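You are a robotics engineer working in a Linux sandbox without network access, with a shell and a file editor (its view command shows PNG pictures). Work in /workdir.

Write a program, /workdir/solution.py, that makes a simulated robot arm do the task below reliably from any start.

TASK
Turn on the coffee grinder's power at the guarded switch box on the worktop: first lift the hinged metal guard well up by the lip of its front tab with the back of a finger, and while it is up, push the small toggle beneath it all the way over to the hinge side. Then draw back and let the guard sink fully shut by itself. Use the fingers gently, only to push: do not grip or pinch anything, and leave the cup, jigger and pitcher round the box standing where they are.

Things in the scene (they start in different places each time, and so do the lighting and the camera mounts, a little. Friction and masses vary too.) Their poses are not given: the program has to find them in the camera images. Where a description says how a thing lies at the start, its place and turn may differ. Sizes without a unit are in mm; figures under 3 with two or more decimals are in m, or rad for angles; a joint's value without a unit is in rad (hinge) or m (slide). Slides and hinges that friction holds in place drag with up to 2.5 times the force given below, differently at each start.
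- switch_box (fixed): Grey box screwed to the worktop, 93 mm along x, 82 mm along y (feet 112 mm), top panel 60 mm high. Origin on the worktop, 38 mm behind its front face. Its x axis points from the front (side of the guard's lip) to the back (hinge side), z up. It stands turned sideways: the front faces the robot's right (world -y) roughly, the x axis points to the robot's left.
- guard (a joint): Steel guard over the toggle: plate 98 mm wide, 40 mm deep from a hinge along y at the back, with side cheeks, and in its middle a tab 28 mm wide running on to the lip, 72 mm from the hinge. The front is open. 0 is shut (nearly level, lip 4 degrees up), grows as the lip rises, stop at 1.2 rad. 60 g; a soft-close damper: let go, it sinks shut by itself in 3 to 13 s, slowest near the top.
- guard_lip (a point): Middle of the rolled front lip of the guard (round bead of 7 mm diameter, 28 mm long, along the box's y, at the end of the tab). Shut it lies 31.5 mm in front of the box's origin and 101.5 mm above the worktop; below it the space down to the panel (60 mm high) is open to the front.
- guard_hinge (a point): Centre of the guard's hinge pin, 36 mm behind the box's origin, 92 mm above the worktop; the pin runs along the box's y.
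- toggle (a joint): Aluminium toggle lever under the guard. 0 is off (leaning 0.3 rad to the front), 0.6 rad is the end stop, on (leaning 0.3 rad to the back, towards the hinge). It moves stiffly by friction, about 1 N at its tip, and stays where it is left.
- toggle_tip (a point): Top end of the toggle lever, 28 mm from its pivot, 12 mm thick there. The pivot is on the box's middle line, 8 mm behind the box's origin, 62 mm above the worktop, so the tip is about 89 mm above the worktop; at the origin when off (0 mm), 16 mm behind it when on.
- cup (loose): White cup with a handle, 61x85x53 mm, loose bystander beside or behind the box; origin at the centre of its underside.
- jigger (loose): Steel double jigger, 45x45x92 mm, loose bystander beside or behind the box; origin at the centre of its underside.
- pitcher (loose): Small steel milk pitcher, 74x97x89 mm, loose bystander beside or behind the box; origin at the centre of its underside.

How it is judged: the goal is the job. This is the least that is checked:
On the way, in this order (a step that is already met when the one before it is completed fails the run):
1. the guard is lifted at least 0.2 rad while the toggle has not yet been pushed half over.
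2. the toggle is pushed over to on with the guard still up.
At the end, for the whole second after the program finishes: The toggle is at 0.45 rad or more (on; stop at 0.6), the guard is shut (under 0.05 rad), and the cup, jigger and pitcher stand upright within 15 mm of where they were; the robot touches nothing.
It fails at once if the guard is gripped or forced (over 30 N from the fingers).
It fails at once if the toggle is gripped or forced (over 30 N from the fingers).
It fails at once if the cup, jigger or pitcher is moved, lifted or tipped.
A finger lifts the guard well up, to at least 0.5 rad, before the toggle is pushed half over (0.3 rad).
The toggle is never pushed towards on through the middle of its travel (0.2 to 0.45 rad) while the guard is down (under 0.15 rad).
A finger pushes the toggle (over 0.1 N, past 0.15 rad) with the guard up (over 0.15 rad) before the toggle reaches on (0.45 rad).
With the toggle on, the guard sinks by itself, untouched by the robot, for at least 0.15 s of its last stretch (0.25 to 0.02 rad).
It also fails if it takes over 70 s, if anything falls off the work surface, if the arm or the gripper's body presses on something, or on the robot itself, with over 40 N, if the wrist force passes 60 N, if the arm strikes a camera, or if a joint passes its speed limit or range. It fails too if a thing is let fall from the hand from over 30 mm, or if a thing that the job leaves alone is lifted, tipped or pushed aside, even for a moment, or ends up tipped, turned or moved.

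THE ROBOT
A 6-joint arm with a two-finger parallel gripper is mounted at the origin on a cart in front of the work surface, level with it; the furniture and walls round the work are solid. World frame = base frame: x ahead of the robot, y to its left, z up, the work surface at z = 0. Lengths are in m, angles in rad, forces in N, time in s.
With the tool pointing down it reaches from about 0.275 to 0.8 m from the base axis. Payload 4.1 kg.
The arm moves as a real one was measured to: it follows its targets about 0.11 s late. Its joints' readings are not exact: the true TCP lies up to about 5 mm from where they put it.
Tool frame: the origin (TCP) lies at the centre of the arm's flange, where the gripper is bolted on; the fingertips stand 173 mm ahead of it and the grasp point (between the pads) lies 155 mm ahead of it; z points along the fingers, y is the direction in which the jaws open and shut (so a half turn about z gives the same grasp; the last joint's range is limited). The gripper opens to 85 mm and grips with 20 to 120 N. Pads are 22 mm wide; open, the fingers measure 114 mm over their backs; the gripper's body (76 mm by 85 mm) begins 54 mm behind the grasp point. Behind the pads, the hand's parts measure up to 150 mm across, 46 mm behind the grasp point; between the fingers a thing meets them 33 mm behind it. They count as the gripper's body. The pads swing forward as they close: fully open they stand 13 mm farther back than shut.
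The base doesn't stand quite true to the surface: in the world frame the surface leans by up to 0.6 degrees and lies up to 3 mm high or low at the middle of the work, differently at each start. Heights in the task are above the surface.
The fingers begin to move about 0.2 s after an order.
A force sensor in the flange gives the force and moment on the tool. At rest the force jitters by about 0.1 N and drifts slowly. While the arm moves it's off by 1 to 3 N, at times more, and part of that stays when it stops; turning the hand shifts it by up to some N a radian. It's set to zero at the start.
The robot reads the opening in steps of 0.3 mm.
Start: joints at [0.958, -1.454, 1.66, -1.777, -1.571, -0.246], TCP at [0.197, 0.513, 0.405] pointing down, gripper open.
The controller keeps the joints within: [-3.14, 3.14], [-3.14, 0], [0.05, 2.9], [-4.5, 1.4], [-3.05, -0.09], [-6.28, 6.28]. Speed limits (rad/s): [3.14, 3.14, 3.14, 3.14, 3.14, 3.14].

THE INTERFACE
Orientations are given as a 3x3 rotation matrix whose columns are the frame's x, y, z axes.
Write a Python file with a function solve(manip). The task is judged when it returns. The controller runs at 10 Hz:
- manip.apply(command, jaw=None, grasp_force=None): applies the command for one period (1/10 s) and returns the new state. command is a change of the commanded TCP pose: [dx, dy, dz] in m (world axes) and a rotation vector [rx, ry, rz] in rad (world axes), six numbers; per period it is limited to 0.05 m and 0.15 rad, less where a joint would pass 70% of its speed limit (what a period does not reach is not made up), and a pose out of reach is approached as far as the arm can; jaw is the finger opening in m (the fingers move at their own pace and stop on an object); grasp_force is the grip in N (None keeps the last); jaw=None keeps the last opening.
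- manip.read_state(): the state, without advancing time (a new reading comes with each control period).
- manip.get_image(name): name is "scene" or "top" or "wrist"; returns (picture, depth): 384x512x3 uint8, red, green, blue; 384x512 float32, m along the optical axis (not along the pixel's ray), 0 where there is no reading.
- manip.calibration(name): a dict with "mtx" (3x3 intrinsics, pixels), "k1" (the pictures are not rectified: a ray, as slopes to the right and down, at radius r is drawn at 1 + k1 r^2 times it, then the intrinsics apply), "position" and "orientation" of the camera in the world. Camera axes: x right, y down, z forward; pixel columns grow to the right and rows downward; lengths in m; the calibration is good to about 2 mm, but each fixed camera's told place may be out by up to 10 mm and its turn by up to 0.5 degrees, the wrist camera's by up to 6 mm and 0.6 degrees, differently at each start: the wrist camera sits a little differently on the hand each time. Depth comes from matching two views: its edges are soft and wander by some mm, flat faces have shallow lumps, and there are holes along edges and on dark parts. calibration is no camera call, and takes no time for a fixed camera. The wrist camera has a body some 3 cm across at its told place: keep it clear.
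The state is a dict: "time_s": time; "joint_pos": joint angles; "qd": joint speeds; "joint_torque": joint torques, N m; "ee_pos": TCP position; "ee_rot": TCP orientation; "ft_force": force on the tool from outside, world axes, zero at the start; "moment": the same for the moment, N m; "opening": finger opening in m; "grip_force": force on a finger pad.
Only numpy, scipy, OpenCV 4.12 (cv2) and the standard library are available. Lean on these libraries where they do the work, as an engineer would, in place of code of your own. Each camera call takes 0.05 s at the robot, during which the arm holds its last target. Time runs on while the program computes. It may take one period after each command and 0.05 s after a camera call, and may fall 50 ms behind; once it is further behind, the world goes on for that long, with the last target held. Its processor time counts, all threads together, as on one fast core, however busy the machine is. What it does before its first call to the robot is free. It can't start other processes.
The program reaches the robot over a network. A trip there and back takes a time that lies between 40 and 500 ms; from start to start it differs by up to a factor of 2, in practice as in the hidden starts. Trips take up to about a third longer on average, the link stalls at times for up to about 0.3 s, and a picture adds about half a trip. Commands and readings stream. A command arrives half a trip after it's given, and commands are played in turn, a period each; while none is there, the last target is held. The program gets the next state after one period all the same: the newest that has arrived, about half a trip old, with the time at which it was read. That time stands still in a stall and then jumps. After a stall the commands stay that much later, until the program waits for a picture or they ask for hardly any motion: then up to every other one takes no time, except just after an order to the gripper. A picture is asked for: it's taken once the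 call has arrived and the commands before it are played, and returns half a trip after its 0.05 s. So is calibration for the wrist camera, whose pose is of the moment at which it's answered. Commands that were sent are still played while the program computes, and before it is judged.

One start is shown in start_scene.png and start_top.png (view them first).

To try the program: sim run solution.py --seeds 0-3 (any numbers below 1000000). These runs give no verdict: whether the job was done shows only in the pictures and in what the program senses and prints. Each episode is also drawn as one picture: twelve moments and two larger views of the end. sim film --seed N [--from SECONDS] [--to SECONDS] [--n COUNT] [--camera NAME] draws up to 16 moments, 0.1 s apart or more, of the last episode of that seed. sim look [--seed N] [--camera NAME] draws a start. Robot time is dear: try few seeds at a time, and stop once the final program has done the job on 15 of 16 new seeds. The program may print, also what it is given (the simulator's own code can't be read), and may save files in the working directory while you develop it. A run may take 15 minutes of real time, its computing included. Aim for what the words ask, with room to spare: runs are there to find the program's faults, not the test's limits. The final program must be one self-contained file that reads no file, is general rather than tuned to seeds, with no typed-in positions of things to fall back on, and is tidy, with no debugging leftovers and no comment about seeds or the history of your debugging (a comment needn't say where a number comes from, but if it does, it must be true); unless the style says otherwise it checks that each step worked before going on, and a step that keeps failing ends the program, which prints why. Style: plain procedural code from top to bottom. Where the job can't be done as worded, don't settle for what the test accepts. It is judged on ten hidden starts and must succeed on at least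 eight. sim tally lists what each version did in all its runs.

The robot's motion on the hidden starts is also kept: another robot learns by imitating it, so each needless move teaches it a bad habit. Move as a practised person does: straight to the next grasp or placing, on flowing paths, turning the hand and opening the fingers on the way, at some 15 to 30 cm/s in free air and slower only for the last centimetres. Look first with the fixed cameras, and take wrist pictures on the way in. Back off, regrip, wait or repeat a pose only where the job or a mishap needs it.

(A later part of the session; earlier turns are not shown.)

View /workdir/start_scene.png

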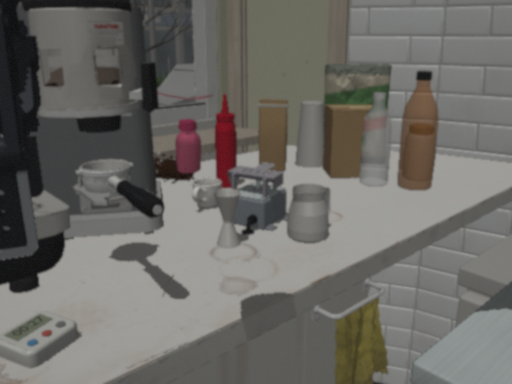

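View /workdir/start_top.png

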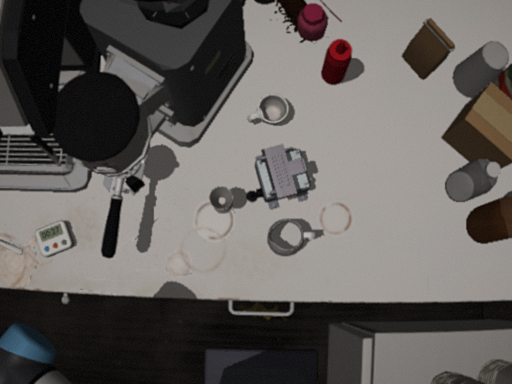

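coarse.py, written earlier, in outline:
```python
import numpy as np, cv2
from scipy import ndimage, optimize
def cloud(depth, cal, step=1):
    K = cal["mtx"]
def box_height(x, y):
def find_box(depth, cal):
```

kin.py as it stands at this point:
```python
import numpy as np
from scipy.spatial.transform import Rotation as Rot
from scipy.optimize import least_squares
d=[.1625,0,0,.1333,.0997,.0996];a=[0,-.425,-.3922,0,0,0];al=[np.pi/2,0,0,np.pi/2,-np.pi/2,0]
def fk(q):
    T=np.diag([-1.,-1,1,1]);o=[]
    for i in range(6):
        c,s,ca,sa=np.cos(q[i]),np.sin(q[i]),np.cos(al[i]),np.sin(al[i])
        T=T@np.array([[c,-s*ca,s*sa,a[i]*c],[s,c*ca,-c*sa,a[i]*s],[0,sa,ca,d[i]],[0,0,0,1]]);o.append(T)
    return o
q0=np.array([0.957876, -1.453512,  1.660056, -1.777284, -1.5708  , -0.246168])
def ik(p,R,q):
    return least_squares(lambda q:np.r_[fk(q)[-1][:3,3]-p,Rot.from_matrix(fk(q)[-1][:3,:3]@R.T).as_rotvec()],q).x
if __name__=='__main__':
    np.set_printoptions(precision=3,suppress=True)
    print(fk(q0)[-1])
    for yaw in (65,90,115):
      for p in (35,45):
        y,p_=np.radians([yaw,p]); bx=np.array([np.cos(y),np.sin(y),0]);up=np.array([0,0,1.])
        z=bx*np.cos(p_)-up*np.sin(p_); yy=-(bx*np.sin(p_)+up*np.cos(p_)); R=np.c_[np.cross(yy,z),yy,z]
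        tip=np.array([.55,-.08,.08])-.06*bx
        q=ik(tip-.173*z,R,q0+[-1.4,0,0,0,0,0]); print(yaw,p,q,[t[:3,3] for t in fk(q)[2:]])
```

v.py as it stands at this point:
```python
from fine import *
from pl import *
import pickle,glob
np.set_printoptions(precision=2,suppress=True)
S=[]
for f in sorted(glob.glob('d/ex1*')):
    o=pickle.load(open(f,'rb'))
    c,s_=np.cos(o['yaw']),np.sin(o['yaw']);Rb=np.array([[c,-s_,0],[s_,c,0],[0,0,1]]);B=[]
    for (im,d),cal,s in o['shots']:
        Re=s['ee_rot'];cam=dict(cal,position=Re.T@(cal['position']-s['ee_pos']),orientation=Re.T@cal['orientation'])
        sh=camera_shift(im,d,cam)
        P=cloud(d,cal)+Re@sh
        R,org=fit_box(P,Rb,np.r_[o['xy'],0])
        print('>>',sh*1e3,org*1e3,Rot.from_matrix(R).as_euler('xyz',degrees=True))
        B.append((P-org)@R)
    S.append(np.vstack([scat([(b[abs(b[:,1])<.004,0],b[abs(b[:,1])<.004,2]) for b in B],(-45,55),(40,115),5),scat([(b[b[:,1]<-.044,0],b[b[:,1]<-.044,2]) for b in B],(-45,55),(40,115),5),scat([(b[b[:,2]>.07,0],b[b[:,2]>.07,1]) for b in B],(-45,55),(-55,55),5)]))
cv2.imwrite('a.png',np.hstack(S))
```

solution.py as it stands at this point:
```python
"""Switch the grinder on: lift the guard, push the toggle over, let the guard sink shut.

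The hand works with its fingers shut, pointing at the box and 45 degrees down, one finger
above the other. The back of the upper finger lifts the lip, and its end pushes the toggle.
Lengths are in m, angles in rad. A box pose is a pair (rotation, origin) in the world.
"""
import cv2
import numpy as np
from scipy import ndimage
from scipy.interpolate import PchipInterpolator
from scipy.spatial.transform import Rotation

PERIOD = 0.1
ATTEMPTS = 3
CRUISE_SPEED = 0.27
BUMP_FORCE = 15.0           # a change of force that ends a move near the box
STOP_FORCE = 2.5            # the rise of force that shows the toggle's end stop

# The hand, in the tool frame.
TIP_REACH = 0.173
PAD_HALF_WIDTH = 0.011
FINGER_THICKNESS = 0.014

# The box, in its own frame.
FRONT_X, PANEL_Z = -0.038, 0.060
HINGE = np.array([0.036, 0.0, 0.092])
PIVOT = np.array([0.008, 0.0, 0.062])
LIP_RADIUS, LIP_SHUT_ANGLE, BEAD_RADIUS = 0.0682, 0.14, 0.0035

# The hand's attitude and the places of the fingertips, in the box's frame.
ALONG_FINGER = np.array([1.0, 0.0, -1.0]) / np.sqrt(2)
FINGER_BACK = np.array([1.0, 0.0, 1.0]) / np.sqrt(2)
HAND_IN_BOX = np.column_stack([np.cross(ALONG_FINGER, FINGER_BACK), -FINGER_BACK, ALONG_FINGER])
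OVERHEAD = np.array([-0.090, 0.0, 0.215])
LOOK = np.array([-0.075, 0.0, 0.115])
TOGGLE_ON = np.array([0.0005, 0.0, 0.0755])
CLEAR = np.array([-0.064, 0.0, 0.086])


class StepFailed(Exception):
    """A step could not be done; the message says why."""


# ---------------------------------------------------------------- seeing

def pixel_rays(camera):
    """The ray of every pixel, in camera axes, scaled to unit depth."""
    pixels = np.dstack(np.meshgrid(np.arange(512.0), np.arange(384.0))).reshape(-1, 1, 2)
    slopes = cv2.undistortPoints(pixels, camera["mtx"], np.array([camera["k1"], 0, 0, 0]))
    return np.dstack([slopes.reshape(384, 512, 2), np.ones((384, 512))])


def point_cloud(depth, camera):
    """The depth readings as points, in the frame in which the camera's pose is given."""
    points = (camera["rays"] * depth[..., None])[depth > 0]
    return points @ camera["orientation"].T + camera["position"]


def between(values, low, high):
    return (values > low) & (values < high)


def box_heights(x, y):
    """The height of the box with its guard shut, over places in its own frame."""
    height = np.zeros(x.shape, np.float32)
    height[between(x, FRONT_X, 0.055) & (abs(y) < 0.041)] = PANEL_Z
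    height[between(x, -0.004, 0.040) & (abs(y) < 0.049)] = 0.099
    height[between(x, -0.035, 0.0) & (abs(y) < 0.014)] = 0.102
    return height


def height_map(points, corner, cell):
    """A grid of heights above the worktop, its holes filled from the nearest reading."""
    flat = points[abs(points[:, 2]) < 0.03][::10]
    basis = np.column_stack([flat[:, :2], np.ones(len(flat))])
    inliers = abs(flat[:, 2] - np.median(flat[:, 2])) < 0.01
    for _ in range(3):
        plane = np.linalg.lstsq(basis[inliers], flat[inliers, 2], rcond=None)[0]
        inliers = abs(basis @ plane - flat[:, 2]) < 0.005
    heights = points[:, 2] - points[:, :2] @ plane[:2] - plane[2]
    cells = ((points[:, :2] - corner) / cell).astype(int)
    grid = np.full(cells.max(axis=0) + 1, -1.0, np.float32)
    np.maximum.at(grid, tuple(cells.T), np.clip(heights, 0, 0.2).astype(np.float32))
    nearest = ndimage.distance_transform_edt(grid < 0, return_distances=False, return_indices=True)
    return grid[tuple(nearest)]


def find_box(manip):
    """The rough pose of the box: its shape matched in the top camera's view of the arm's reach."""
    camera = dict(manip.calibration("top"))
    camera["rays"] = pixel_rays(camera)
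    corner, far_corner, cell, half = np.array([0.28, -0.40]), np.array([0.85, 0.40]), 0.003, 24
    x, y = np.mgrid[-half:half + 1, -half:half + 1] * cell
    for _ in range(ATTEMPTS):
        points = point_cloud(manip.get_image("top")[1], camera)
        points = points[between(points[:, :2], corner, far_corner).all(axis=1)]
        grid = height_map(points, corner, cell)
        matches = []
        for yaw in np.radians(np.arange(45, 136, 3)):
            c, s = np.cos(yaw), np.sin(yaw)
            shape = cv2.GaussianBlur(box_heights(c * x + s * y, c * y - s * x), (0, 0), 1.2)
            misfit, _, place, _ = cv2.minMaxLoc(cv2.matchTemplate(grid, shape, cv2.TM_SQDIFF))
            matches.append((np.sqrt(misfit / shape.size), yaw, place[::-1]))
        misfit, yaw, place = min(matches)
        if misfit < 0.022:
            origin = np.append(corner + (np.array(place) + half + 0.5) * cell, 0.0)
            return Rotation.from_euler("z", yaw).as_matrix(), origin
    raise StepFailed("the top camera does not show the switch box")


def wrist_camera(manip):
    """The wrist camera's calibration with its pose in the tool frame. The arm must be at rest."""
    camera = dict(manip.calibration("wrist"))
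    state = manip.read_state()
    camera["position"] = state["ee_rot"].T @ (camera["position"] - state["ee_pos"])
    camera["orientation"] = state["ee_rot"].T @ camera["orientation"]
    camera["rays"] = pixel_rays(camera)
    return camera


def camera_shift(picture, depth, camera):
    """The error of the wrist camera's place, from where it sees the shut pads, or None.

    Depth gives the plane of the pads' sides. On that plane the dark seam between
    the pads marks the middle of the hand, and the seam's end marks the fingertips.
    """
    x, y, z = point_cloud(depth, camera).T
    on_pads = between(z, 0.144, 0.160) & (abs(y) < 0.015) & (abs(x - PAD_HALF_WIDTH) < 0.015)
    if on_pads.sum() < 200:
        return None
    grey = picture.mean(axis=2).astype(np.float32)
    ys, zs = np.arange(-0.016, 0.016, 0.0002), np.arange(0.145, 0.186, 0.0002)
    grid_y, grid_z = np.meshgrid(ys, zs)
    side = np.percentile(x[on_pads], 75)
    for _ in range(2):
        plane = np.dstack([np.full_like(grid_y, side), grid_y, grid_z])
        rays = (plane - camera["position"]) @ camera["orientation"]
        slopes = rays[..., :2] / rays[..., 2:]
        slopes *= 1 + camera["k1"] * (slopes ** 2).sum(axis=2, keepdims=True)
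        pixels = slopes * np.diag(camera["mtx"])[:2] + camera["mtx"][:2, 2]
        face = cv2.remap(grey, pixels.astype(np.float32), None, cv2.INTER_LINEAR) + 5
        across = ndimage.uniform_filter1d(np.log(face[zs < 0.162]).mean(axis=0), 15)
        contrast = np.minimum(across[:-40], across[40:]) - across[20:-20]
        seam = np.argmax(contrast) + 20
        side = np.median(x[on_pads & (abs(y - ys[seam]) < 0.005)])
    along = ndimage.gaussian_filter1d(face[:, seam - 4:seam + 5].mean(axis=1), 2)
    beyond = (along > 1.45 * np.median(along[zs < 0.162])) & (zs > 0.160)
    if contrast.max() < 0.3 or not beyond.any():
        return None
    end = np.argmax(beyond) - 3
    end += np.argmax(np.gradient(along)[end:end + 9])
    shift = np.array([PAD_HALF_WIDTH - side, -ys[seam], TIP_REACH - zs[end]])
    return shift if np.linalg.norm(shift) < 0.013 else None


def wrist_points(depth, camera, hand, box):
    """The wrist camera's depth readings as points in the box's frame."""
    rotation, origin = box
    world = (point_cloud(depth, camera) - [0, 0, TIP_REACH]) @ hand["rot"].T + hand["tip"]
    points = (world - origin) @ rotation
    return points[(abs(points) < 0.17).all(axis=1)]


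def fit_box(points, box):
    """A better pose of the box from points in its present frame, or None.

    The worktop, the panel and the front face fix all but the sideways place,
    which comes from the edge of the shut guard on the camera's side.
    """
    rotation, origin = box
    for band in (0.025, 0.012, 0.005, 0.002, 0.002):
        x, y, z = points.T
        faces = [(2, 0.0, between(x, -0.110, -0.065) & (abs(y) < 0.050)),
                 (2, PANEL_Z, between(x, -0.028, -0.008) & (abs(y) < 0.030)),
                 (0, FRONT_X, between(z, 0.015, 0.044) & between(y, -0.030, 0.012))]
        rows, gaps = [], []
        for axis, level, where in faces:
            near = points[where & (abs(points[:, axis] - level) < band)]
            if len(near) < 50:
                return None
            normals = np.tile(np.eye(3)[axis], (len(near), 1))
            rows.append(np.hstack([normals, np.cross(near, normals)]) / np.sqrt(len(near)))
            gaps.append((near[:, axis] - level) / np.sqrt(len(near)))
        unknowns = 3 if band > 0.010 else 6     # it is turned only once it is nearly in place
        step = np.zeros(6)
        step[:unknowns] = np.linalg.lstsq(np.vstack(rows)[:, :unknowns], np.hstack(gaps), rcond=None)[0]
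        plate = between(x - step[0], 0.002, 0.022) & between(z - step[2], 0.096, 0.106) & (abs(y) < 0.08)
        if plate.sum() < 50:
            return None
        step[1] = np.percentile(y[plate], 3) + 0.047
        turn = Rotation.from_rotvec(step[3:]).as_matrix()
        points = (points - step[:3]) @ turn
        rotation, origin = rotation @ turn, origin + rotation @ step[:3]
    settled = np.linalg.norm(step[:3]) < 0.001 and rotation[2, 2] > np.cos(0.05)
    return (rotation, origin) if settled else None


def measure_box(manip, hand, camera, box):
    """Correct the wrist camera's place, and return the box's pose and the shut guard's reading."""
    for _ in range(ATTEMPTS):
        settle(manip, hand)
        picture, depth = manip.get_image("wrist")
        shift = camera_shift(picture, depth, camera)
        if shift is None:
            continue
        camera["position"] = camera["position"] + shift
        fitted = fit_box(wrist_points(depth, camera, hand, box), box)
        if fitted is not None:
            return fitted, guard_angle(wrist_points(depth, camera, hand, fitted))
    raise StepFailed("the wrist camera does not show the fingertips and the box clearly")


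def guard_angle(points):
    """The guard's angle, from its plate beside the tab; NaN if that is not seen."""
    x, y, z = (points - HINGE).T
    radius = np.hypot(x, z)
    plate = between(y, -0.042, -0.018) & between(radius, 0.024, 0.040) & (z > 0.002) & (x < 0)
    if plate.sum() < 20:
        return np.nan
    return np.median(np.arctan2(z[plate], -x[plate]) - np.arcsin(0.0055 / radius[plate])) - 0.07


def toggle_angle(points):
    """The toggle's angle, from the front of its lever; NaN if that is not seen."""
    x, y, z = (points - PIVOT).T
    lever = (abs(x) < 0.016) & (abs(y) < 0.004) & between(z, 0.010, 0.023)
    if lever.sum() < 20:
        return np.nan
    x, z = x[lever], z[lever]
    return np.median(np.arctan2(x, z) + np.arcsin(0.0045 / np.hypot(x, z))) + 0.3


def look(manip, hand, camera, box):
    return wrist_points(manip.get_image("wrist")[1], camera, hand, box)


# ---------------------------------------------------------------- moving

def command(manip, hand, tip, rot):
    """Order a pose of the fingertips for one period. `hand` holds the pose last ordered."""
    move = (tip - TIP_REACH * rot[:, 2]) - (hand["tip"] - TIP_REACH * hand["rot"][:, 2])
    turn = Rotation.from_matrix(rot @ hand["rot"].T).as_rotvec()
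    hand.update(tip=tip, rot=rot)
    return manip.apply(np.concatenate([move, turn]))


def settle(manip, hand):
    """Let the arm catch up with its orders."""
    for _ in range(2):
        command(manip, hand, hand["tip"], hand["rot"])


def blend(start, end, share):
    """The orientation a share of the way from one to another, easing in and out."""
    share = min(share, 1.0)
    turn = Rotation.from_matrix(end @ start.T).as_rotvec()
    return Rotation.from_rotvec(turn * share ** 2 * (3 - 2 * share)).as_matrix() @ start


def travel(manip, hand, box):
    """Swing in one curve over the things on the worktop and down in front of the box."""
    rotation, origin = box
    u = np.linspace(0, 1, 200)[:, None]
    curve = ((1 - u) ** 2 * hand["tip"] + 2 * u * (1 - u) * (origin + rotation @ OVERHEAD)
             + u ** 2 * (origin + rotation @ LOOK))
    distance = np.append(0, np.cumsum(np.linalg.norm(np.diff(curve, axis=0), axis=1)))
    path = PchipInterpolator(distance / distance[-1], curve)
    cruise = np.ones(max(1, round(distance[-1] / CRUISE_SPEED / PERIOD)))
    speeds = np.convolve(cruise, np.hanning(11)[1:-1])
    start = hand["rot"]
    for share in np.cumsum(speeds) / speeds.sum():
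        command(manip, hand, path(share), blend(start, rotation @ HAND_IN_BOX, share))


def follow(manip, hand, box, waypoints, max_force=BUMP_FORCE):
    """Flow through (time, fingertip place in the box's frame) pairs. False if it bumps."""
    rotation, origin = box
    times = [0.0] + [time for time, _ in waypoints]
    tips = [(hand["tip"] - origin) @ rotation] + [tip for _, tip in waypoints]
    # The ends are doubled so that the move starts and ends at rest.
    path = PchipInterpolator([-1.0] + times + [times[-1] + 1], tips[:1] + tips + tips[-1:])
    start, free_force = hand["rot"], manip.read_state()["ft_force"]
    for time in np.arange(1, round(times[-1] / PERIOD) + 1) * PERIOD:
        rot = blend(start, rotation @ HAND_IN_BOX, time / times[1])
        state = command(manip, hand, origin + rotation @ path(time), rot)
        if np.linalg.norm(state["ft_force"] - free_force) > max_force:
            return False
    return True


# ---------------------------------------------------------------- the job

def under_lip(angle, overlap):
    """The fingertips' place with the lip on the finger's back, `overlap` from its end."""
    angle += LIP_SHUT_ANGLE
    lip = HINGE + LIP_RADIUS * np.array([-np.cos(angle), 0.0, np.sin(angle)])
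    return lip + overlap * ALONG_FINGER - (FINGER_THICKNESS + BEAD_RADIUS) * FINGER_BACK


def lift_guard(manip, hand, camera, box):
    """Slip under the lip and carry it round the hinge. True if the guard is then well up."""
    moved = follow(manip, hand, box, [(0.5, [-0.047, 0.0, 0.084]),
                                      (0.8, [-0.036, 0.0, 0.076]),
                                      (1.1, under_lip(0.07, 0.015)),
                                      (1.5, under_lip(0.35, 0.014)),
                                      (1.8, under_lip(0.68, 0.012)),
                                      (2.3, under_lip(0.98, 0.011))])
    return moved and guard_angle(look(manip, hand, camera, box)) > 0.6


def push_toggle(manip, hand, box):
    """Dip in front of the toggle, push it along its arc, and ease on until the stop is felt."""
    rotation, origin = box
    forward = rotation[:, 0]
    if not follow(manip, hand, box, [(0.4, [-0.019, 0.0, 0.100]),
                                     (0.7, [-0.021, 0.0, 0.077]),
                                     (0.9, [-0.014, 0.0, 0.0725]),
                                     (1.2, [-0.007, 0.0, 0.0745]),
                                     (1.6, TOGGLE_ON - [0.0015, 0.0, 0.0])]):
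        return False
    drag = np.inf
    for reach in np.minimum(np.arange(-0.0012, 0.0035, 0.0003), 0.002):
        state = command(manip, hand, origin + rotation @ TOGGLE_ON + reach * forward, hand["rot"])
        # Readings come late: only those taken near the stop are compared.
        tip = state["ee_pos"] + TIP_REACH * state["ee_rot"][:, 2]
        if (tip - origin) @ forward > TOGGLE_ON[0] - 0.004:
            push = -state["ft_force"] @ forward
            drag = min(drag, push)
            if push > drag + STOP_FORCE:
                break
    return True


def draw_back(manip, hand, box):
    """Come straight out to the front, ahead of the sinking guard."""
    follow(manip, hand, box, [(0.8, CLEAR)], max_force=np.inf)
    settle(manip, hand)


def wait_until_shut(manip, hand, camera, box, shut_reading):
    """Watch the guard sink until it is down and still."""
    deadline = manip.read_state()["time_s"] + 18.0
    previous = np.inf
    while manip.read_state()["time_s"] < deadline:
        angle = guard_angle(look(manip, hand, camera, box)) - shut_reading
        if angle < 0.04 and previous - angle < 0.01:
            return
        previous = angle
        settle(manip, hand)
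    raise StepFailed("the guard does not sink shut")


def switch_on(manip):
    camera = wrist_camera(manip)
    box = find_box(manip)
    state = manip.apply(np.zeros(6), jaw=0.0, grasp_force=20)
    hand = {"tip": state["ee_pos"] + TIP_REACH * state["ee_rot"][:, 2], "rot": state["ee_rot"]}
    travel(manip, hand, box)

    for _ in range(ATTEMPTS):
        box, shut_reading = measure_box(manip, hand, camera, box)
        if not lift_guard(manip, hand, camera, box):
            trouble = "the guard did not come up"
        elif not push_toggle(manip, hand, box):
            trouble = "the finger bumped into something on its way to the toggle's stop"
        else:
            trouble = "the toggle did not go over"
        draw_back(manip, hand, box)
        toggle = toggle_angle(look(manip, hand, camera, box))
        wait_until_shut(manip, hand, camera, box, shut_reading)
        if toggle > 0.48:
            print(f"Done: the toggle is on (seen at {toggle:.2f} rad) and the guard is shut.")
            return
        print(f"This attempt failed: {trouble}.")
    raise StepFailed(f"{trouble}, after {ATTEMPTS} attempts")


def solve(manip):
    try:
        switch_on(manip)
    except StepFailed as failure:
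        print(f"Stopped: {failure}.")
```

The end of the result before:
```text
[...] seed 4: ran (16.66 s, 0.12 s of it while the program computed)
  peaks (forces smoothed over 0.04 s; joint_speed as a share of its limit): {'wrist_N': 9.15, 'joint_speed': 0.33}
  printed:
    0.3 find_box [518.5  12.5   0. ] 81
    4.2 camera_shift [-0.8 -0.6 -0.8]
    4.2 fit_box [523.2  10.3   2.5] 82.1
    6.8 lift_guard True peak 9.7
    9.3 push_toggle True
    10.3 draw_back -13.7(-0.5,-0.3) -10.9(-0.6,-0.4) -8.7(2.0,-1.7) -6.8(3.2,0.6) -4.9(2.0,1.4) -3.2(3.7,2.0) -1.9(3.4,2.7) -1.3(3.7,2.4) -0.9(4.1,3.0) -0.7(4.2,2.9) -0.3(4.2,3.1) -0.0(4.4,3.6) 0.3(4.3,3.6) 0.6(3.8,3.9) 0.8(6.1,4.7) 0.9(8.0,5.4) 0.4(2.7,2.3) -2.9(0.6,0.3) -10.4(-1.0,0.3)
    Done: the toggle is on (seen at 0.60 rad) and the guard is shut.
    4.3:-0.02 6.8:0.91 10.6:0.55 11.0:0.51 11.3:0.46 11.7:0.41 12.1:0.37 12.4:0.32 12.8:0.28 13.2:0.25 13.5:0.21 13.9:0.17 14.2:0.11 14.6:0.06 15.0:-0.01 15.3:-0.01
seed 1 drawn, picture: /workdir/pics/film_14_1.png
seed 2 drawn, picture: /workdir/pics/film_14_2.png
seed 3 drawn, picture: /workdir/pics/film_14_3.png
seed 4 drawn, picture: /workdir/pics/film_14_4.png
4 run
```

```bash
cd /workdir; sim film --seed 1 --from 5.0 --to 10.4 --n 16 --camera wrist;  sim film --seed 2 --from 5.0 --to 10.4 --n 12 --camera scene
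```

View /workdir/pics/film_14_3.png

```text
picture: /workdir/pics/part_1_1.png
picture: /workdir/pics/part_2_2.png
```

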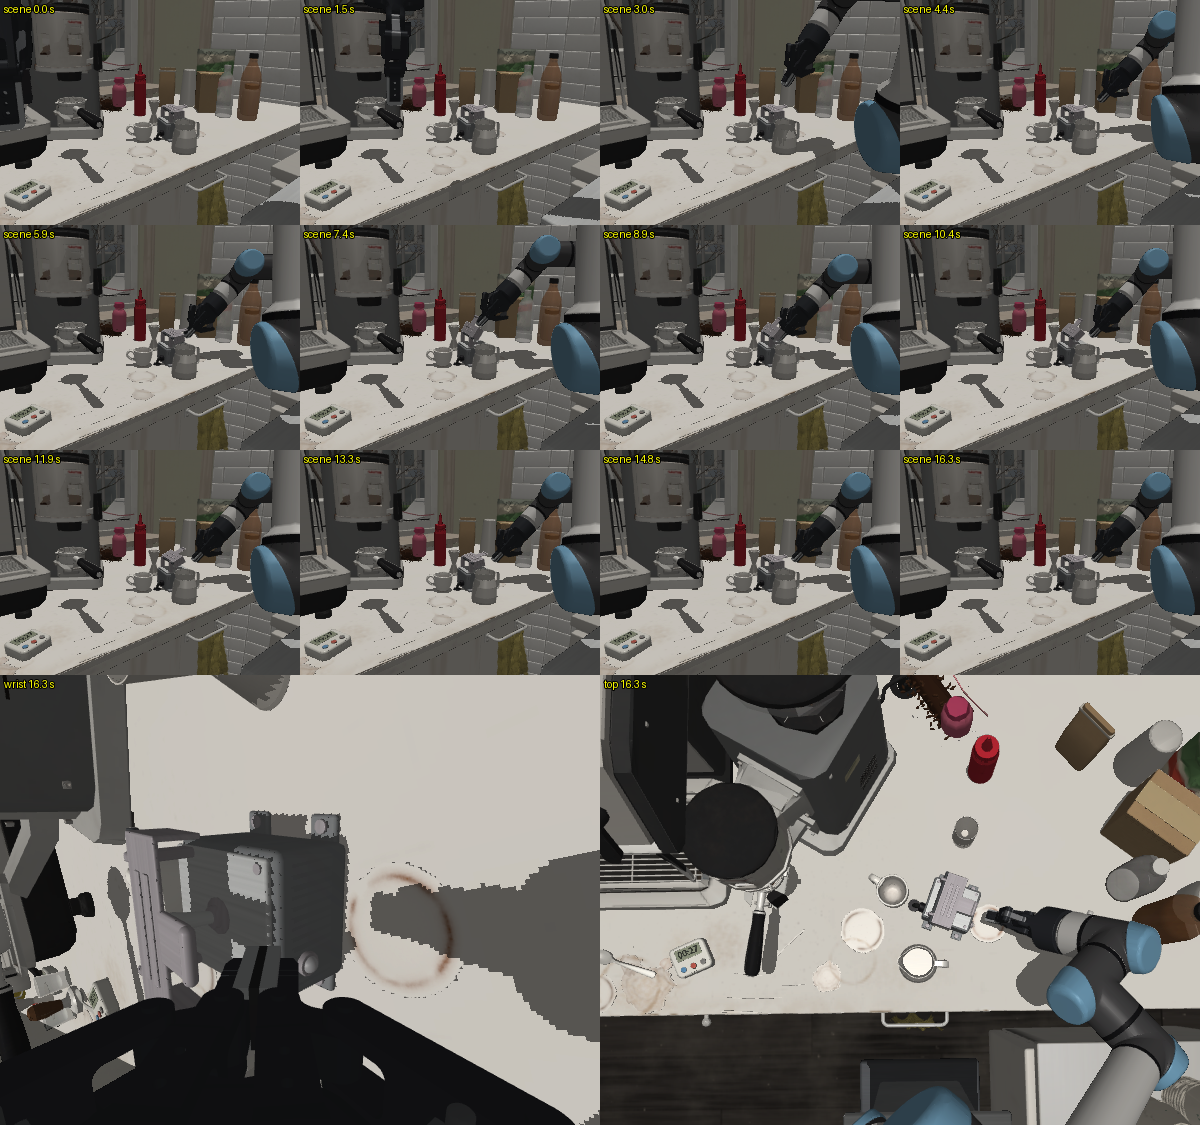

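View /workdir/pics/part_1_1.png

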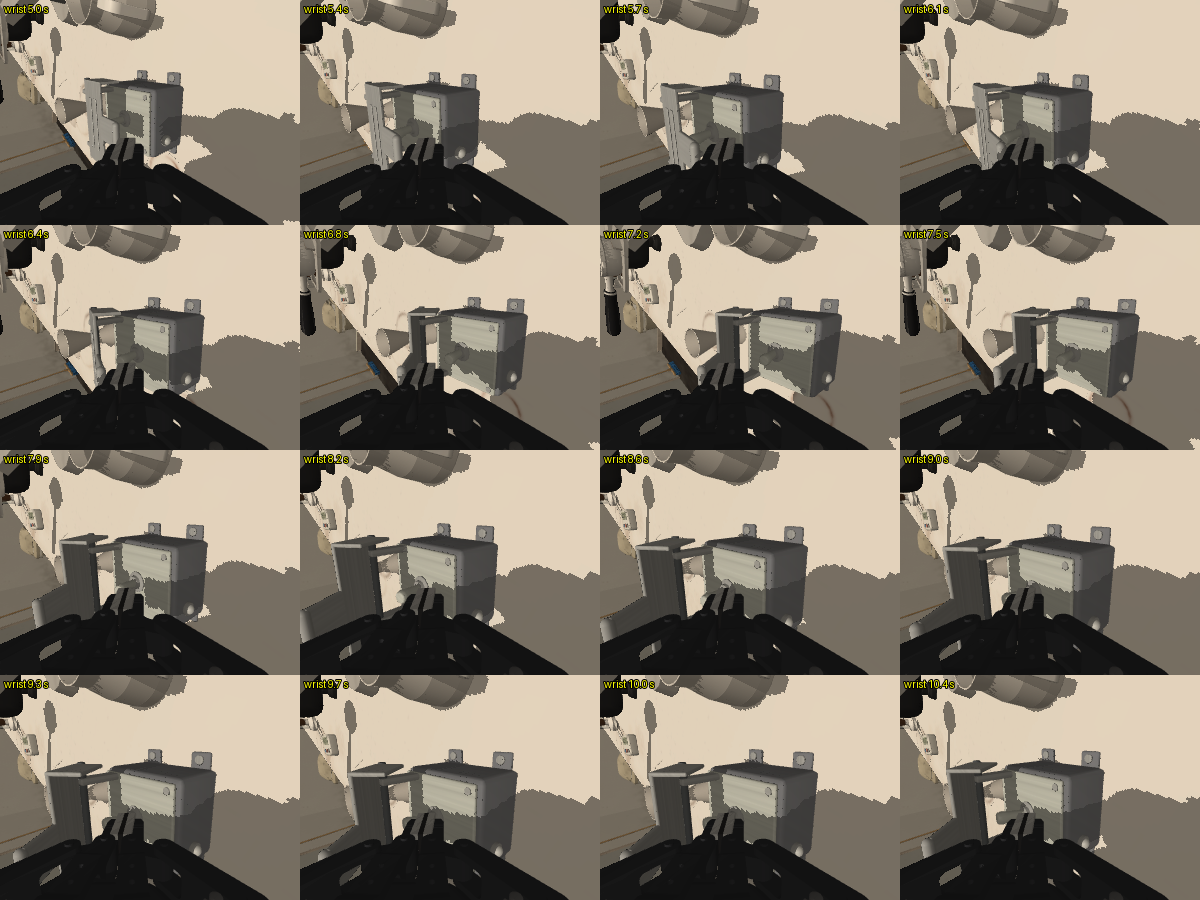

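```bash
cd /workdir; python3 - <<'E'
s=open('hook.txt').read()
s=s.replace("""        return '%s peak %.1f'%(r,max(np.linalg.norm(s['ft_force']-log[k]['ft_force']) for s in log[k:]))""","""        R,o=a[3]; out=[]
        for s in log[k+7:]:
            p=(s['ee_pos']+.173*s['ee_rot'][:,2]-o)@R*1e3; f=(s['ft_force']-log[k]['ft_force'])@R
            out.append('%.0f,%.0f(%.1f,%.1f|%.1f)'%(p[0],p[2],f[0],f[2],s['grip_force']))
        return '%s peak %.1f '%(r,max(np.linalg.norm(s['ft_force']-log[k]['ft_force']) for s in log[k:]))+' '.join(out)""")
open('hook.txt','w').write(s)
E
cat solution.py hook.txt > dev.py; sim run dev.py --seeds 4-5
```

```text
seed 4: ran (16.76 s, 0.05 s of it while the program computed)
  peaks (forces smoothed over 0.04 s; joint_speed as a share of its limit): {'wrist_N': 8.39, 'joint_speed': 0.33}
  printed:
    0.2 find_box [518.5  12.5   0. ] 81
    4.0 camera_shift [-0.9 -0.6 -0.6]
    4.0 fit_box [523.5  10.4   2.3] 82.4
    6.6 lift_guard True peak 9.3 -47,84(-0.8,0.3|0.0) -43,80(-0.2,0.1|0.0) -39,78(0.1,-0.9|0.0) -36,77(-0.1,-1.2|0.0) -35,77(-0.6,-0.9|0.0) -34,80(-3.3,-0.8|1.1) -33,83(-9.2,0.2|3.0) -32,87(-5.1,-1.0|1.5) -30,92(-3.6,-1.1|1.2) -29,96(-2.6,-0.5|0.8) -27,102(-2.0,-1.3|0.6) -23,109(-1.9,-2.5|0.7) -19,115(-0.8,-2.5|0.6) -14,121(-1.5,-2.5|0.6) -10,125(-1.4,-0.3|0.6) -6,128(-3.2,-0.1|0.5)
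    9.0 push_toggle True
    10.0 draw_back -13.9(-0.5,-0.8) -10.9(-0.5,-1.1) -8.7(1.3,-0.6) -6.8(1.7,1.1) -4.9(2.5,1.2) -3.2(3.2,1.3) -2.1(2.6,2.5) -1.4(2.5,2.2) -1.0(2.4,2.3) -0.7(2.9,2.4) -0.4(2.9,2.3) -0.1(3.5,2.7) 0.3(3.1,3.2) 0.5(5.1,3.2) 0.7(7.1,4.2) 0.1(1.3,2.1) -2.7(-0.6,-0.4) -10.7(-1.7,0.1)
    Done: the toggle is on (seen at 0.60 rad) and the guard is shut.
    4.0:-0.02 6.6:0.90 10.3:0.55 10.7:0.50 11.1:0.46 11.4:0.42 11.8:0.37 12.2:0.32 12.5:0.28 12.9:0.25 13.2:0.21 13.6:0.17 14.0:0.12 14.3:0.06 14.7:0.00 15.1:-0.01 15.4:-0.01
seed 5: ran (15.43 s, 0.12 s of it while the program computed)
  peaks (forces smoothed over 0.04 s; joint_speed as a share of its limit): {'wrist_N': 11.15, 'joint_speed': 0.27}
  printed:
    0.2 find_box [599.5  -5.5   0. ] 93
    4.3 camera_shift [-3.9 -2.2  1.4]
    4.3 fit_box [599.2  -2.9  -1.9] 92.5
    6.8 lift_guard True peak 5.0 -42,80(0.6,0.4|0.0) -38,77(-0.1,-0.4|0.0) -36,77(-0.1,-1.0|0.0) -34,78(-0.1,-1.8|0.0) -33,81(-4.5,-2.1|1.5) -33,84(-4.4,-2.2|1.4) -31,88(-3.1,-1.1|1.2) -30,93(-2.8,-0.3|1.0) -28,97(-0.9,-1.5|0.7) -26,103(-0.6,-2.8|0.6) -23,109(-0.3,-2.7|0.7) -18,116(-0.3,-3.1|0.7) -14,121(-0.8,-2.2|0.6) -10,125(-0.9,-1.6|0.6) -6,128(-1.4,-1.1|0.5) -2,131(-1.3,-1.4|0.4)
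    9.3 push_toggle True
    10.3 draw_back -13.7(-0.1,-0.1) -11.0(-1.0,-0.2) -8.7(3.2,0.7) -7.0(3.1,2.0) -5.0(3.5,1.9) -3.5(4.9,1.9) -2.0(4.3,2.7) -1.5(4.2,3.0) -1.1(4.2,3.3) -0.8(4.1,3.7) -0.5(4.7,3.7) -0.2(4.6,3.7) 0.1(4.1,4.2) 0.3(6.3,4.4) 0.4(7.5,5.2) 0.5(9.6,5.3) -0.2(1.9,1.9) -3.9(-1.1,0.9) -11.9(-1.7,-0.4)
    Done: the toggle is on (seen at 0.64 rad) and the guard is shut.
    4.3:-0.02 6.8:0.91 10.6:0.51 11.0:0.46 11.3:0.40 11.7:0.34 12.0:0.29 12.4:0.24 12.7:0.19 13.1:0.13 13.4:0.06 13.8:-0.01 14.1:-0.01
seed 4 drawn, picture: /workdir/pics/film_16_4.png
seed 5 drawn, picture: /workdir/pics/film_16_5.png
2 run
```

```bash
cd /workdir; python3 - <<'E'
s=open('solution.py').read()
def rep(a,b):
    global s
    assert a in s,a
    s=s.replace(a,b)
rep("""[(0.5, [-0.047, 0.0, 0.084]),
                                      (0.8, [-0.036, 0.0, 0.076]),
                                      (1.1, under_lip(0.07, 0.015)),
                                      (1.5, under_lip(0.35, 0.014)),
                                      (1.8, under_lip(0.68, 0.012)),
                                      (2.3, under_lip(0.98, 0.011))])""","""[(0.5, [-0.044, 0.0, 0.081]),
                                      (0.8, [-0.0335, 0.0, 0.0745]),
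                                      (1.2, under_lip(0.08, 0.0135)),
                                      (1.6, under_lip(0.35, 0.012)),
                                      (1.9, under_lip(0.68, 0.011)),
                                      (2.4, under_lip(0.98, 0.0105))])""")
rep("TOGGLE_ON - [0.0015, 0.0, 0.0]","TOGGLE_ON - [0.001, 0.0, 0.0]")
rep("np.arange(-0.0012, 0.0035, 0.0003)","np.arange(-0.0007, 0.0035, 0.0003)")
rep("""    follow(manip, hand, box, [(0.8, CLEAR)], max_force=np.inf)
""","""    rotation, origin = box
    height = (hand["tip"] - origin) @ rotation[:, 2]
    follow(manip, hand, box, [(0.5, [-0.042, 0.0, height]), (0.9, CLEAR)], max_force=np.inf)
""")
rep("toggle > 0.48","toggle > 0.52")
open('solution.py','w').write(s)
E
cat solution.py hook.txt > dev.py; sim run dev.py --seeds 4,6,7
```

```text
seed 4: ran (16.52 s, 0.06 s of it while the program computed)
  peaks (forces smoothed over 0.04 s; joint_speed as a share of its limit): {'wrist_N': 9.91, 'joint_speed': 0.33}
  printed:
    0.2 find_box [518.5  12.5   0. ] 81
    4.0 camera_shift [-0.9 -0.6 -0.6]
    4.0 fit_box [523.5  10.4   2.3] 82.4
    6.7 lift_guard True peak 3.3 -44,81(-0.5,0.4|0.0) -39,78(-0.2,0.4|0.0) -36,76(-0.2,-0.6|0.0) -34,75(-0.3,-0.6|0.0) -34,76(-0.4,-0.6|0.0) -33,79(-0.9,-0.3|0.0) -33,82(0.4,-1.1|0.3) -33,85(-1.0,-1.6|0.3) -33,89(-0.4,-1.7|0.3) -32,93(-1.1,-1.0|0.4) -30,99(-1.4,-1.4|0.4) -27,104(-1.5,-1.8|0.6) -24,110(-2.5,-1.9|0.9) -19,117(-2.7,-1.0|0.8) -15,122(-2.7,0.1|0.6) -11,125(-3.3,0.1|0.5) -6,129(-2.9,-0.8|0.5)
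    9.0 push_toggle True
    10.1 draw_back -13.7(-0.1,-1.5) -11.0(-0.8,-0.9) -8.8(1.8,-0.8) -6.8(2.9,0.6) -4.8(2.6,0.9) -3.1(3.5,2.3) -1.7(3.3,2.5) -0.8(3.0,2.2) -0.4(3.5,2.3) -0.1(3.5,2.3) 0.2(4.1,2.6) 0.4(4.8,3.4) 0.6(7.0,3.5) 0.8(9.1,4.5) 0.1(1.5,2.8) -3.4(-0.3,-0.8) -12.4(-1.2,-0.2)
    Done: the toggle is on (seen at 0.61 rad) and the guard is shut.
    4.0:-0.02 6.7:0.91 10.4:0.54 10.8:0.49 11.2:0.44 11.6:0.40 11.9:0.35 12.3:0.30 12.6:0.27 13.0:0.24 13.4:0.20 13.7:0.15 14.1:0.10 14.5:0.04 14.8:-0.01 15.2:-0.01
seed 6: ran (15.11 s, 0.05 s of it while the program computed)
  peaks (forces smoothed over 0.04 s; joint_speed as a share of its limit): {'wrist_N': 8.17, 'joint_speed': 0.34}
  printed:
    0.2 find_box [ 560.5 -107.5    0. ] 57
    4.5 camera_shift [ 0.3 -2.4  8.8]
    4.5 fit_box [ 559.5 -101.6    1.2] 61.0
    7.2 lift_guard True peak 2.3 -39,78(1.4,0.3|0.0) -36,76(1.2,0.6|0.0) -34,75(0.9,0.2|0.0) -34,76(1.0,0.4|0.0) -33,78(0.8,-0.0|0.0) -33,82(1.6,-1.3|0.3) -33,85(1.8,-1.3|0.3) -33,89(1.3,-0.0|0.4) -32,93(0.9,-1.3|0.5) -30,98(1.2,-0.7|0.4) -28,103(1.0,-1.9|0.6) -24,110(-0.6,-1.5|0.9) -20,116(-0.7,-0.4|0.9) -15,121(-0.4,-0.3|0.7) -11,125(0.4,0.4|0.6) -7,128(-0.0,0.0|0.5) -3,131(0.4,0.1|0.4)
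    9.2 push_toggle True
    10.3 draw_back -14.2(0.0,-0.1) -11.4(0.3,0.1) -9.2(2.9,1.6) -7.1(2.5,2.2) -5.2(2.7,1.6) -3.1(3.8,3.2) -1.7(3.8,3.1) -0.8(3.1,2.7) -0.5(3.4,2.5) -0.2(5.6,2.8) -0.0(7.9,3.3) -0.6(2.7,1.5) -4.1(-0.6,-0.3) -12.2(-1.2,-0.3)
    Done: the toggle is on (seen at 0.56 rad) and the guard is shut.
    4.6:-0.01 7.2:0.90 10.7:0.45 11.1:0.39 11.4:0.32 11.8:0.26 12.2:0.21 12.6:0.14 13.0:0.06 13.4:-0.01 13.8:-0.01
seed 7: ran (15.13 s, 0.1 s of it while the program computed)
  peaks (forces smoothed over 0.04 s; joint_speed as a share of its limit): {'wrist_N': 10.83, 'joint_speed': 0.32}
  printed:
    0.2 find_box [533.5 -59.5   0. ] 78
    4.3 camera_shift [0.6 1.2 5. ]
    4.3 fit_box [529.  -55.   -0.6] 82.9
    7.0 lift_guard True peak 3.5 -39,78(-0.0,0.0|0.0) -35,76(-0.4,-0.3|0.0) -34,75(0.0,-0.2|0.0) -33,76(0.2,-0.6|0.0) -33,79(0.3,-0.8|0.0) -33,82(-0.1,-1.4|0.3) -33,86(0.3,-1.2|0.3) -33,90(0.1,-1.0|0.4) -31,94(-0.7,-1.4|0.6) -30,99(-1.2,-0.7|0.6) -27,105(-0.4,-1.3|0.8) -24,111(-3.0,0.2|1.1) -19,117(-2.0,-0.0|0.9) -15,122(-1.5,0.6|0.7) -10,126(-1.9,0.8|0.6) -6,129(-0.9,-0.1|0.5) -2,131(-1.4,-0.3|0.4)
    9.3 push_toggle True
    10.4 draw_back -13.7(-0.6,-0.3) -10.9(-0.7,-1.0) -8.8(2.8,-0.6) -6.8(2.9,0.4) -4.7(2.4,1.4) -2.8(4.1,3.1) -1.6(3.6,2.8) -0.8(3.9,3.1) -0.4(3.5,3.2) -0.2(3.7,3.3) 0.2(2.9,3.3) 0.4(3.2,3.4) 0.7(5.0,3.9) 0.8(6.9,4.5) 1.0(8.8,4.8) 0.2(0.0,1.9) -4.2(-1.3,0.4) -13.0(-1.6,-0.2)
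    Done: the toggle is on (seen at 0.60 rad) and the guard is shut.
    4.4:-0.01 7.0:0.90 10.8:0.48 11.1:0.41 11.7:0.35 12.0:0.25 12.4:0.20 12.8:0.13 13.1:0.05 13.4:-0.00 13.8:-0.01
seed 4 drawn, picture: /workdir/pics/film_19_4.png
seed 6 drawn, picture: /workdir/pics/film_19_6.png
seed 7 drawn, picture: /workdir/pics/film_19_7.png
3 run
```

```bash
cd /workdir; python3 - <<'E'
s=open('solution.py').read()
s=s.replace("zs < 0.162","zs < 0.157").replace("zs > 0.160","zs > 0.157").replace("between(z, 0.144, 0.160)","between(z, 0.144, 0.158)").replace("norm(shift) < 0.013","norm(shift) < 0.016")
open('solution.py','w').write(s)
E
python3 t.py | head -6
cat > v.py <<'E'
from coarse import *
from kin import *
import solution as S
import pickle,glob
from scipy.spatial import cKDTree
np.set_printoptions(precision=0,suppress=True,linewidth=200)
o=pickle.load(open(sorted(glob.glob('d/cap*'))[0],'rb'))
P=cloud(o['top'][0][1],o['top'][1]);P=P[(P[:,2]>.12)&(P[:,1]<-.2)];K=cKDTree(P)
for by in (-.08,-.12):
 for bx0 in (.5,.54,.58,.62,.65):
  row=[]
  for yaw in (60,70,80,90,100,110,120):
    Rb=Rot.from_euler('z',yaw,degrees=True).as_matrix();R=Rb@S.HAND_IN_BOX;m=1
    for tp in (S.CLEAR,[-.042,0,.0755],S.LOOK):
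        tip=np.array([bx0,by,0])+Rb@tp
        q=ik(tip-.173*R[:,2],R,q0+[-1.4,0,0,0,0,0]); T=fk(q); p=[t[:3,3] for t in T]; z=[t[:3,2] for t in T]
        for A,B,r in [(p[1],p[2],.04),(p[2]-.02*z[2],p[3],.045),(p[3]-.02*z[3],p[4]+.01*z[3],.042),(p[4]-.025*z[4],p[5],.042)]:
            m=min(m,K.query(np.linspace(A,B,12))[0].min()-r)
    row.append(m*1e3)
  print(by,bx0,np.array(row))
E
python3 v.py
(cat solution.py hook.txt; cat <<'E'

_mb=measure_box; _n=[0]
def measure_box(*a):
    box,r=_mb(*a); _n[0]+=1
    if _n[0]==1: box=(box[0],box[1]-0.02*box[0][:,0])
    return box,r
E
) > fault.py; sim run fault.py --seeds 8 | cut -c1-220
```

```text
[ 3.23 -2.6   6.  ] [530.41 -33.86   2.42] [ 0.42 -0.18 89.93] -0.007 0.018 t0.53 0 0.054469141228897885
[ 3.34 -2.6   5.4 ] [531.08 -34.4    2.59] [ 0.35 -0.27 89.66] -0.012 0.039 t0.53 0 0.025279685834527395
[3.08 3.8  2.  ] [598.61 -82.52   0.22] [  0.25  -0.51 109.75] -0.015 0.161 t0.43 0 0.037428485850336576
[3.02 3.8  2.2 ] [598.34 -82.63   0.23] [  0.32  -0.53 110.11] -0.007 0.109 t0.56 0 0.03268618891030878
[ 4.76 -1.4   2.  ] [608.08 -69.41  -1.5 ] [ 0.06 -0.17 89.36] -0.011 nan t0.47 0 0.008888568360540876
[ 4.84 -1.4   2.  ] [609.05 -69.18  -1.1 ] [-0.03 -0.37 89.28] -0.018 0.128 t0.54 0 0.04350427522514865
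-0.08 0.5 [125.  88.  63.  52.  27.  29.  58.]
-0.08 0.54 [102.  73.  57.  27.  20.  44.  68.]
-0.08 0.58 [88. 65. 31. 18. 36. 58. 65.]
-0.08 0.62 [75. 40. 21. 32. 54. 59. 60.]
-0.08 0.65 [58. 31. 27. 52. 52. 55. 59.]
-0.12 0.5 [100.  66.  39.  32.  12.   6.  30.]
-0.12 0.54 [76. 46. 35. 12. -1. 19. 49.]
-0.12 0.58 [58. 42. 14. -3. 14. 37. 42.]
-0.12 0.62 [51. 18. -0. 11. 29. 31. 48.]
-0.12 0.65 [33.  9.  7. 29. 23. 36. 53.]
seed 8: ran (27.88 s, 0.15 s of it while the program computed)
  peaks (forces smoothed over 0.04 s; joint_speed as a share of its limit): {'wrist_N': 2.91, 'joint_speed': 0.29}
  printed:
    0.3 find_box [536.5  75.5   0. ] 99
    4.1 camera_shift [1.4 1.4 5.4]
    4.2 fit_box [536.7  78.3  -2. ] 98.4
    6.8 lift_guard False peak 1.8 -40,78(0.9,0.5|0.0) -36,76(-0.2,0.1|0.0) -34,75(-0.1,-0.1|0.0) -34,76(-0.1,-0.1|0.0) -33,78(-0.9,-0.6|0.0) -33,81(0.2,0.3|0.0) -33,85(0.6,-0.6|0.0) -33,88(-0.1,-0.8|0.0) -32,93(-0.5,-1.1
    Stopped: the guard does not sink shut.
    4.2:-0.01 6.8:nan 8.2:nan 8.6:nan 9.0:nan 9.4:nan 9.9:nan 10.2:nan 10.7:nan 11.0:nan 11.5:nan 11.9:nan 12.3:nan 12.7:nan 13.1:nan 13.5:nan 13.9:nan 14.2:nan 14.6:nan 15.1:nan 15.5:nan 15.9:nan 16.3:nan 16.7:nan 17.1:
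seed 8 drawn, picture: /workdir/pics/film_20_8.png
1 run
```

```bash
cd /workdir; python3 - <<'E'
s=open('v.py').read()
s=s.replace("for by in (-.08,-.12):","for by,pit in ((-.12,50),(-.12,55),(-.12,58)):\n print(pit);pp=np.radians(pit);a_=np.array([np.cos(pp),0,-np.sin(pp)]);n_=np.array([np.sin(pp),0,np.cos(pp)]);S.HAND_IN_BOX=np.c_[np.cross(a_,n_),-n_,a_]")
s=s.replace("(S.CLEAR,[-.042,0,.0755],S.LOOK)","([-.058,0,.086],[-.04,0,.0755],[-.07,0,.115])")
open('v.py','w').write(s)
E
python3 v.py
```

```text
50
-0.12 0.5 [112.  83.  64.  56.  34.  29.  48.]
-0.12 0.54 [93. 70. 55. 32. 25. 38. 65.]
-0.12 0.58 [82. 58. 33. 22. 32. 58. 63.]
-0.12 0.62 [63. 38. 25. 32. 50. 51. 65.]
-0.12 0.65 [50. 32. 31. 49. 45. 54. 72.]
55
-0.12 0.5 [126. 101.  86.  73.  55.  52.  65.]
-0.12 0.54 [110.  92.  70.  51.  46.  55.  76.]
-0.12 0.58 [97. 70. 51. 43. 50. 70. 80.]
-0.12 0.62 [76. 55. 45. 50. 67. 68. 77.]
-0.12 0.65 [67. 52. 51. 65. 61. 68. 77.]
58
-0.12 0.5 [132. 112.  99.  82.  67.  65.  75.]
-0.12 0.54 [119. 101.  78.  62.  57.  65.  84.]
-0.12 0.58 [102.  78.  61.  55.  61.  78.  89.]
-0.12 0.62 [83. 65. 57. 61. 77. 77. 84.]
-0.12 0.65 [76. 64. 63. 74. 70. 76. 82.]
```

```bash
cd /workdir; python3 - <<'E'
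s=open('solution.py').read()
def rep(a,b):
    global s
    assert a in s,a
    s=s.replace(a,b)
rep("45 degrees down","53 degrees down")
rep("""# The hand's attitude and the places of the fingertips, in the box's frame.
ALONG_FINGER = np.array([1.0, 0.0, -1.0]) / np.sqrt(2)
FINGER_BACK = np.array([1.0, 0.0, 1.0]) / np.sqrt(2)
""","""# The hand's attitude and the places of the fingertips, in the box's frame.
PITCH = np.radians(53)      # steep enough to keep the wrist above the things in front of the box
ALONG_FINGER = np.array([np.cos(PITCH), 0.0, -np.sin(PITCH)])
FINGER_BACK = np.array([np.sin(PITCH), 0.0, np.cos(PITCH)])
""")
rep("[-0.090, 0.0, 0.215]","[-0.087, 0.0, 0.215]")
rep("[-0.075, 0.0, 0.115]","[-0.072, 0.0, 0.113]")
rep("[0.0005, 0.0, 0.0755]","[-0.001, 0.0, 0.076]")
rep("[-0.064, 0.0, 0.086]","[-0.060, 0.0, 0.086]")
rep("[-0.044, 0.0, 0.081]","[-0.046, 0.0, 0.081]")
rep("[-0.0335, 0.0, 0.0745]","[-0.0365, 0.0, 0.0735]")
rep("[-0.019, 0.0, 0.100]","[-0.021, 0.0, 0.100]")
rep("[-0.021, 0.0, 0.077]","[-0.0225, 0.0, 0.0775]")
rep("[-0.014, 0.0, 0.0725]","[-0.0155, 0.0, 0.0725]")
rep("[-0.007, 0.0, 0.0745]","[-0.0085, 0.0, 0.0748]")
rep("[-0.042, 0.0, height]","[-0.040, 0.0, height]")
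open('solution.py','w').write(s)
E
cat solution.py hook.txt > dev.py; sim run dev.py --seeds 2,6,8
```

```text
seed 2: ran (18.96 s, 0.06 s of it while the program computed)
  peaks (forces smoothed over 0.04 s; joint_speed as a share of its limit): {'wrist_N': 4.31, 'joint_speed': 0.26}
  printed:
    0.2 find_box [617.5 -68.5   0. ] 84
    4.6 camera_shift [ 4.9 -1.4  2. ]
    4.6 fit_box [608.6 -69.7  -1.5] 89.2
    7.2 lift_guard True peak 5.7 -43,78(0.0,-0.6|0.0) -39,75(-0.2,-1.2|0.0) -37,74(-0.5,-1.2|0.0) -37,75(-0.8,-0.9|0.0) -36,77(-0.7,-0.6|0.0) -36,81(-1.1,-2.1|0.3) -36,85(-0.1,-1.9|0.3) -36,89(-0.9,-2.3|0.4) -35,93(-1.6,-2.3|0.5) -33,98(-2.6,-2.7|0.8) -31,103(-2.8,-2.1|0.9) -28,109(-5.0,-1.9|1.3) -24,116(-3.6,-1.0|1.1) -19,122(-2.6,-1.7|0.8) -14,125(-2.5,-0.6|0.6) -10,129(-2.0,-0.8|0.5) -6,131(-1.6,-0.9|0.4)
    10.2 push_toggle True
    11.3 draw_back -13.3(-0.6,0.2) -10.9(-0.9,0.2) -8.9(2.1,0.3) -6.9(2.0,2.0) -5.1(2.0,2.2) -3.4(1.5,1.7) -2.4(1.7,2.0) -2.1(1.6,1.8) -1.7(1.8,2.1) -1.4(2.1,1.9) -1.1(2.3,2.4) -0.9(2.9,2.3) -0.7(2.6,2.7) -0.3(2.8,3.0) -0.1(2.7,3.4) 0.2(2.8,3.3) 0.4(2.1,3.6) 0.6(2.1,3.1) 0.6(2.3,3.4) 0.7(2.5,3.5) 0.5(1.8,3.2) -0.9(-1.6,0.2) -6.4(-2.1,0.1)
    Done: the toggle is on (seen at 0.61 rad) and the guard is shut.
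    4.6:-0.02 7.2:0.91 11.8:0.70 12.2:0.65 12.6:0.60 13.0:0.55 13.4:0.50 13.8:0.44 14.2:0.39 14.7:0.35 15.1:0.29 15.5:0.24 15.9:0.16 16.3:0.09 16.7:0.01 17.2:-0.02 17.6:-0.02
seed 6: ran (17.09 s, 0.06 s of it while the program computed)
  peaks (forces smoothed over 0.04 s; joint_speed as a share of its limit): {'wrist_N': 10.7, 'joint_speed': 0.32}
  printed:
    0.2 find_box [ 560.5 -107.5    0. ] 57
    4.5 camera_shift [ 0.3 -2.4  8.6]
    4.6 fit_box [ 559.3 -102.     1. ] 60.8
    7.2 lift_guard True peak 2.7 -42,78(0.7,0.1|0.0) -39,75(0.4,0.9|0.0) -37,74(0.3,0.6|0.0) -37,75(0.5,0.6|0.0) -37,78(-0.3,-0.1|0.0) -36,82(0.4,-1.3|0.3) -36,86(1.1,-1.4|0.3) -36,90(0.2,-0.0|0.3) -35,94(-0.1,-1.5|0.5) -33,99(0.5,-0.6|0.5) -31,104(-0.1,-1.2|0.6) -27,111(-1.4,-1.2|1.0) -23,117(-1.7,-0.6|0.9) -18,122(-1.6,0.0|0.8) -14,126(-0.7,0.9|0.6) -10,129(-1.3,0.6|0.5) -6,131(-0.4,0.3|0.4)
    9.8 push_toggle True
    10.9 draw_back -12.9(0.3,0.1) -10.7(2.9,1.7) -8.6(2.6,2.2) -6.7(3.2,1.7) -4.6(3.2,2.7) -3.2(3.6,2.0) -2.4(3.5,1.5) -2.0(3.6,1.5) -1.7(4.0,1.5) -1.4(4.3,1.5) -1.1(4.4,1.5) -0.8(4.1,1.4) -0.5(4.0,2.1) -0.2(5.8,2.9) -0.1(7.9,3.1) 0.1(9.9,3.8) -0.0(9.1,3.3) -1.8(-1.2,1.0) -7.8(-0.6,0.7)
    Done: the toggle is on (seen at 0.62 rad) and the guard is shut.
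    4.6:-0.01 7.2:0.91 11.3:0.68 11.7:0.62 12.1:0.56 12.5:0.49 12.9:0.42 13.3:0.36 13.7:0.31 14.1:0.25 14.4:0.17 15.0:0.06 15.3:-0.01 15.7:-0.01
seed 8: ran (17.62 s, 0.05 s of it while the program computed)
  peaks (forces smoothed over 0.04 s; joint_speed as a share of its limit): {'wrist_N': 7.17, 'joint_speed': 0.27}
  printed:
    0.3 find_box [536.5  75.5   0. ] 99
    4.0 camera_shift [1.5 1.4 5.4]
    4.0 fit_box [536.   77.7  -2.1] 98.6
    6.6 lift_guard True peak 5.2 -42,78(0.7,-0.2|0.0) -39,75(0.1,0.6|0.0) -37,74(-0.2,0.5|0.0) -36,75(-0.4,0.3|0.0) -36,78(-0.6,0.1|0.0) -36,81(-0.9,-0.8|0.3) -36,85(-0.7,-0.3|0.3) -36,89(-0.4,-1.6|0.4) -35,93(-1.2,-0.7|0.6) -33,99(-2.2,-0.9|0.8) -31,104(-2.8,-1.0|1.1) -28,110(-5.0,1.1|1.5) -23,116(-4.2,0.1|1.2) -19,122(-3.3,0.4|0.8) -14,126(-2.4,0.2|0.7) -10,129(-0.5,0.6|0.6) -6,132(-1.7,0.0|0.4)
    9.5 push_toggle True
    10.6 draw_back -13.1(-0.9,1.1) -10.7(0.2,0.4) -9.2(2.5,1.5) -6.8(2.9,2.5) -4.8(3.4,3.1) -3.3(3.2,3.1) -2.5(2.8,3.0) -2.1(3.0,2.8) -1.8(3.3,3.3) -1.5(3.3,3.3) -1.2(3.3,3.4) -0.9(3.3,3.8) -0.7(3.4,3.5) -0.3(4.1,3.8) -0.0(3.6,3.9) 0.3(3.8,4.4) 0.4(5.0,4.1) 0.4(5.4,4.6) 0.4(5.0,4.6) -0.0(1.2,3.4) -2.7(-1.9,1.2) -9.9(-1.5,1.0)
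    Done: the toggle is on (seen at 0.65 rad) and the guard is shut.
    4.0:-0.01 6.6:0.91 11.0:0.70 11.5:0.65 11.9:0.60 12.3:0.53 12.7:0.48 13.1:0.42 13.5:0.36 13.9:0.31 14.2:0.26 14.7:0.19 15.1:0.10 15.5:0.02 15.9:-0.02 16.3:-0.01
seed 2 drawn, picture: /workdir/pics/film_23_2.png
seed 6 drawn, picture: /workdir/pics/film_23_6.png
seed 8 drawn, picture: /workdir/pics/film_23_8.png
3 run
```

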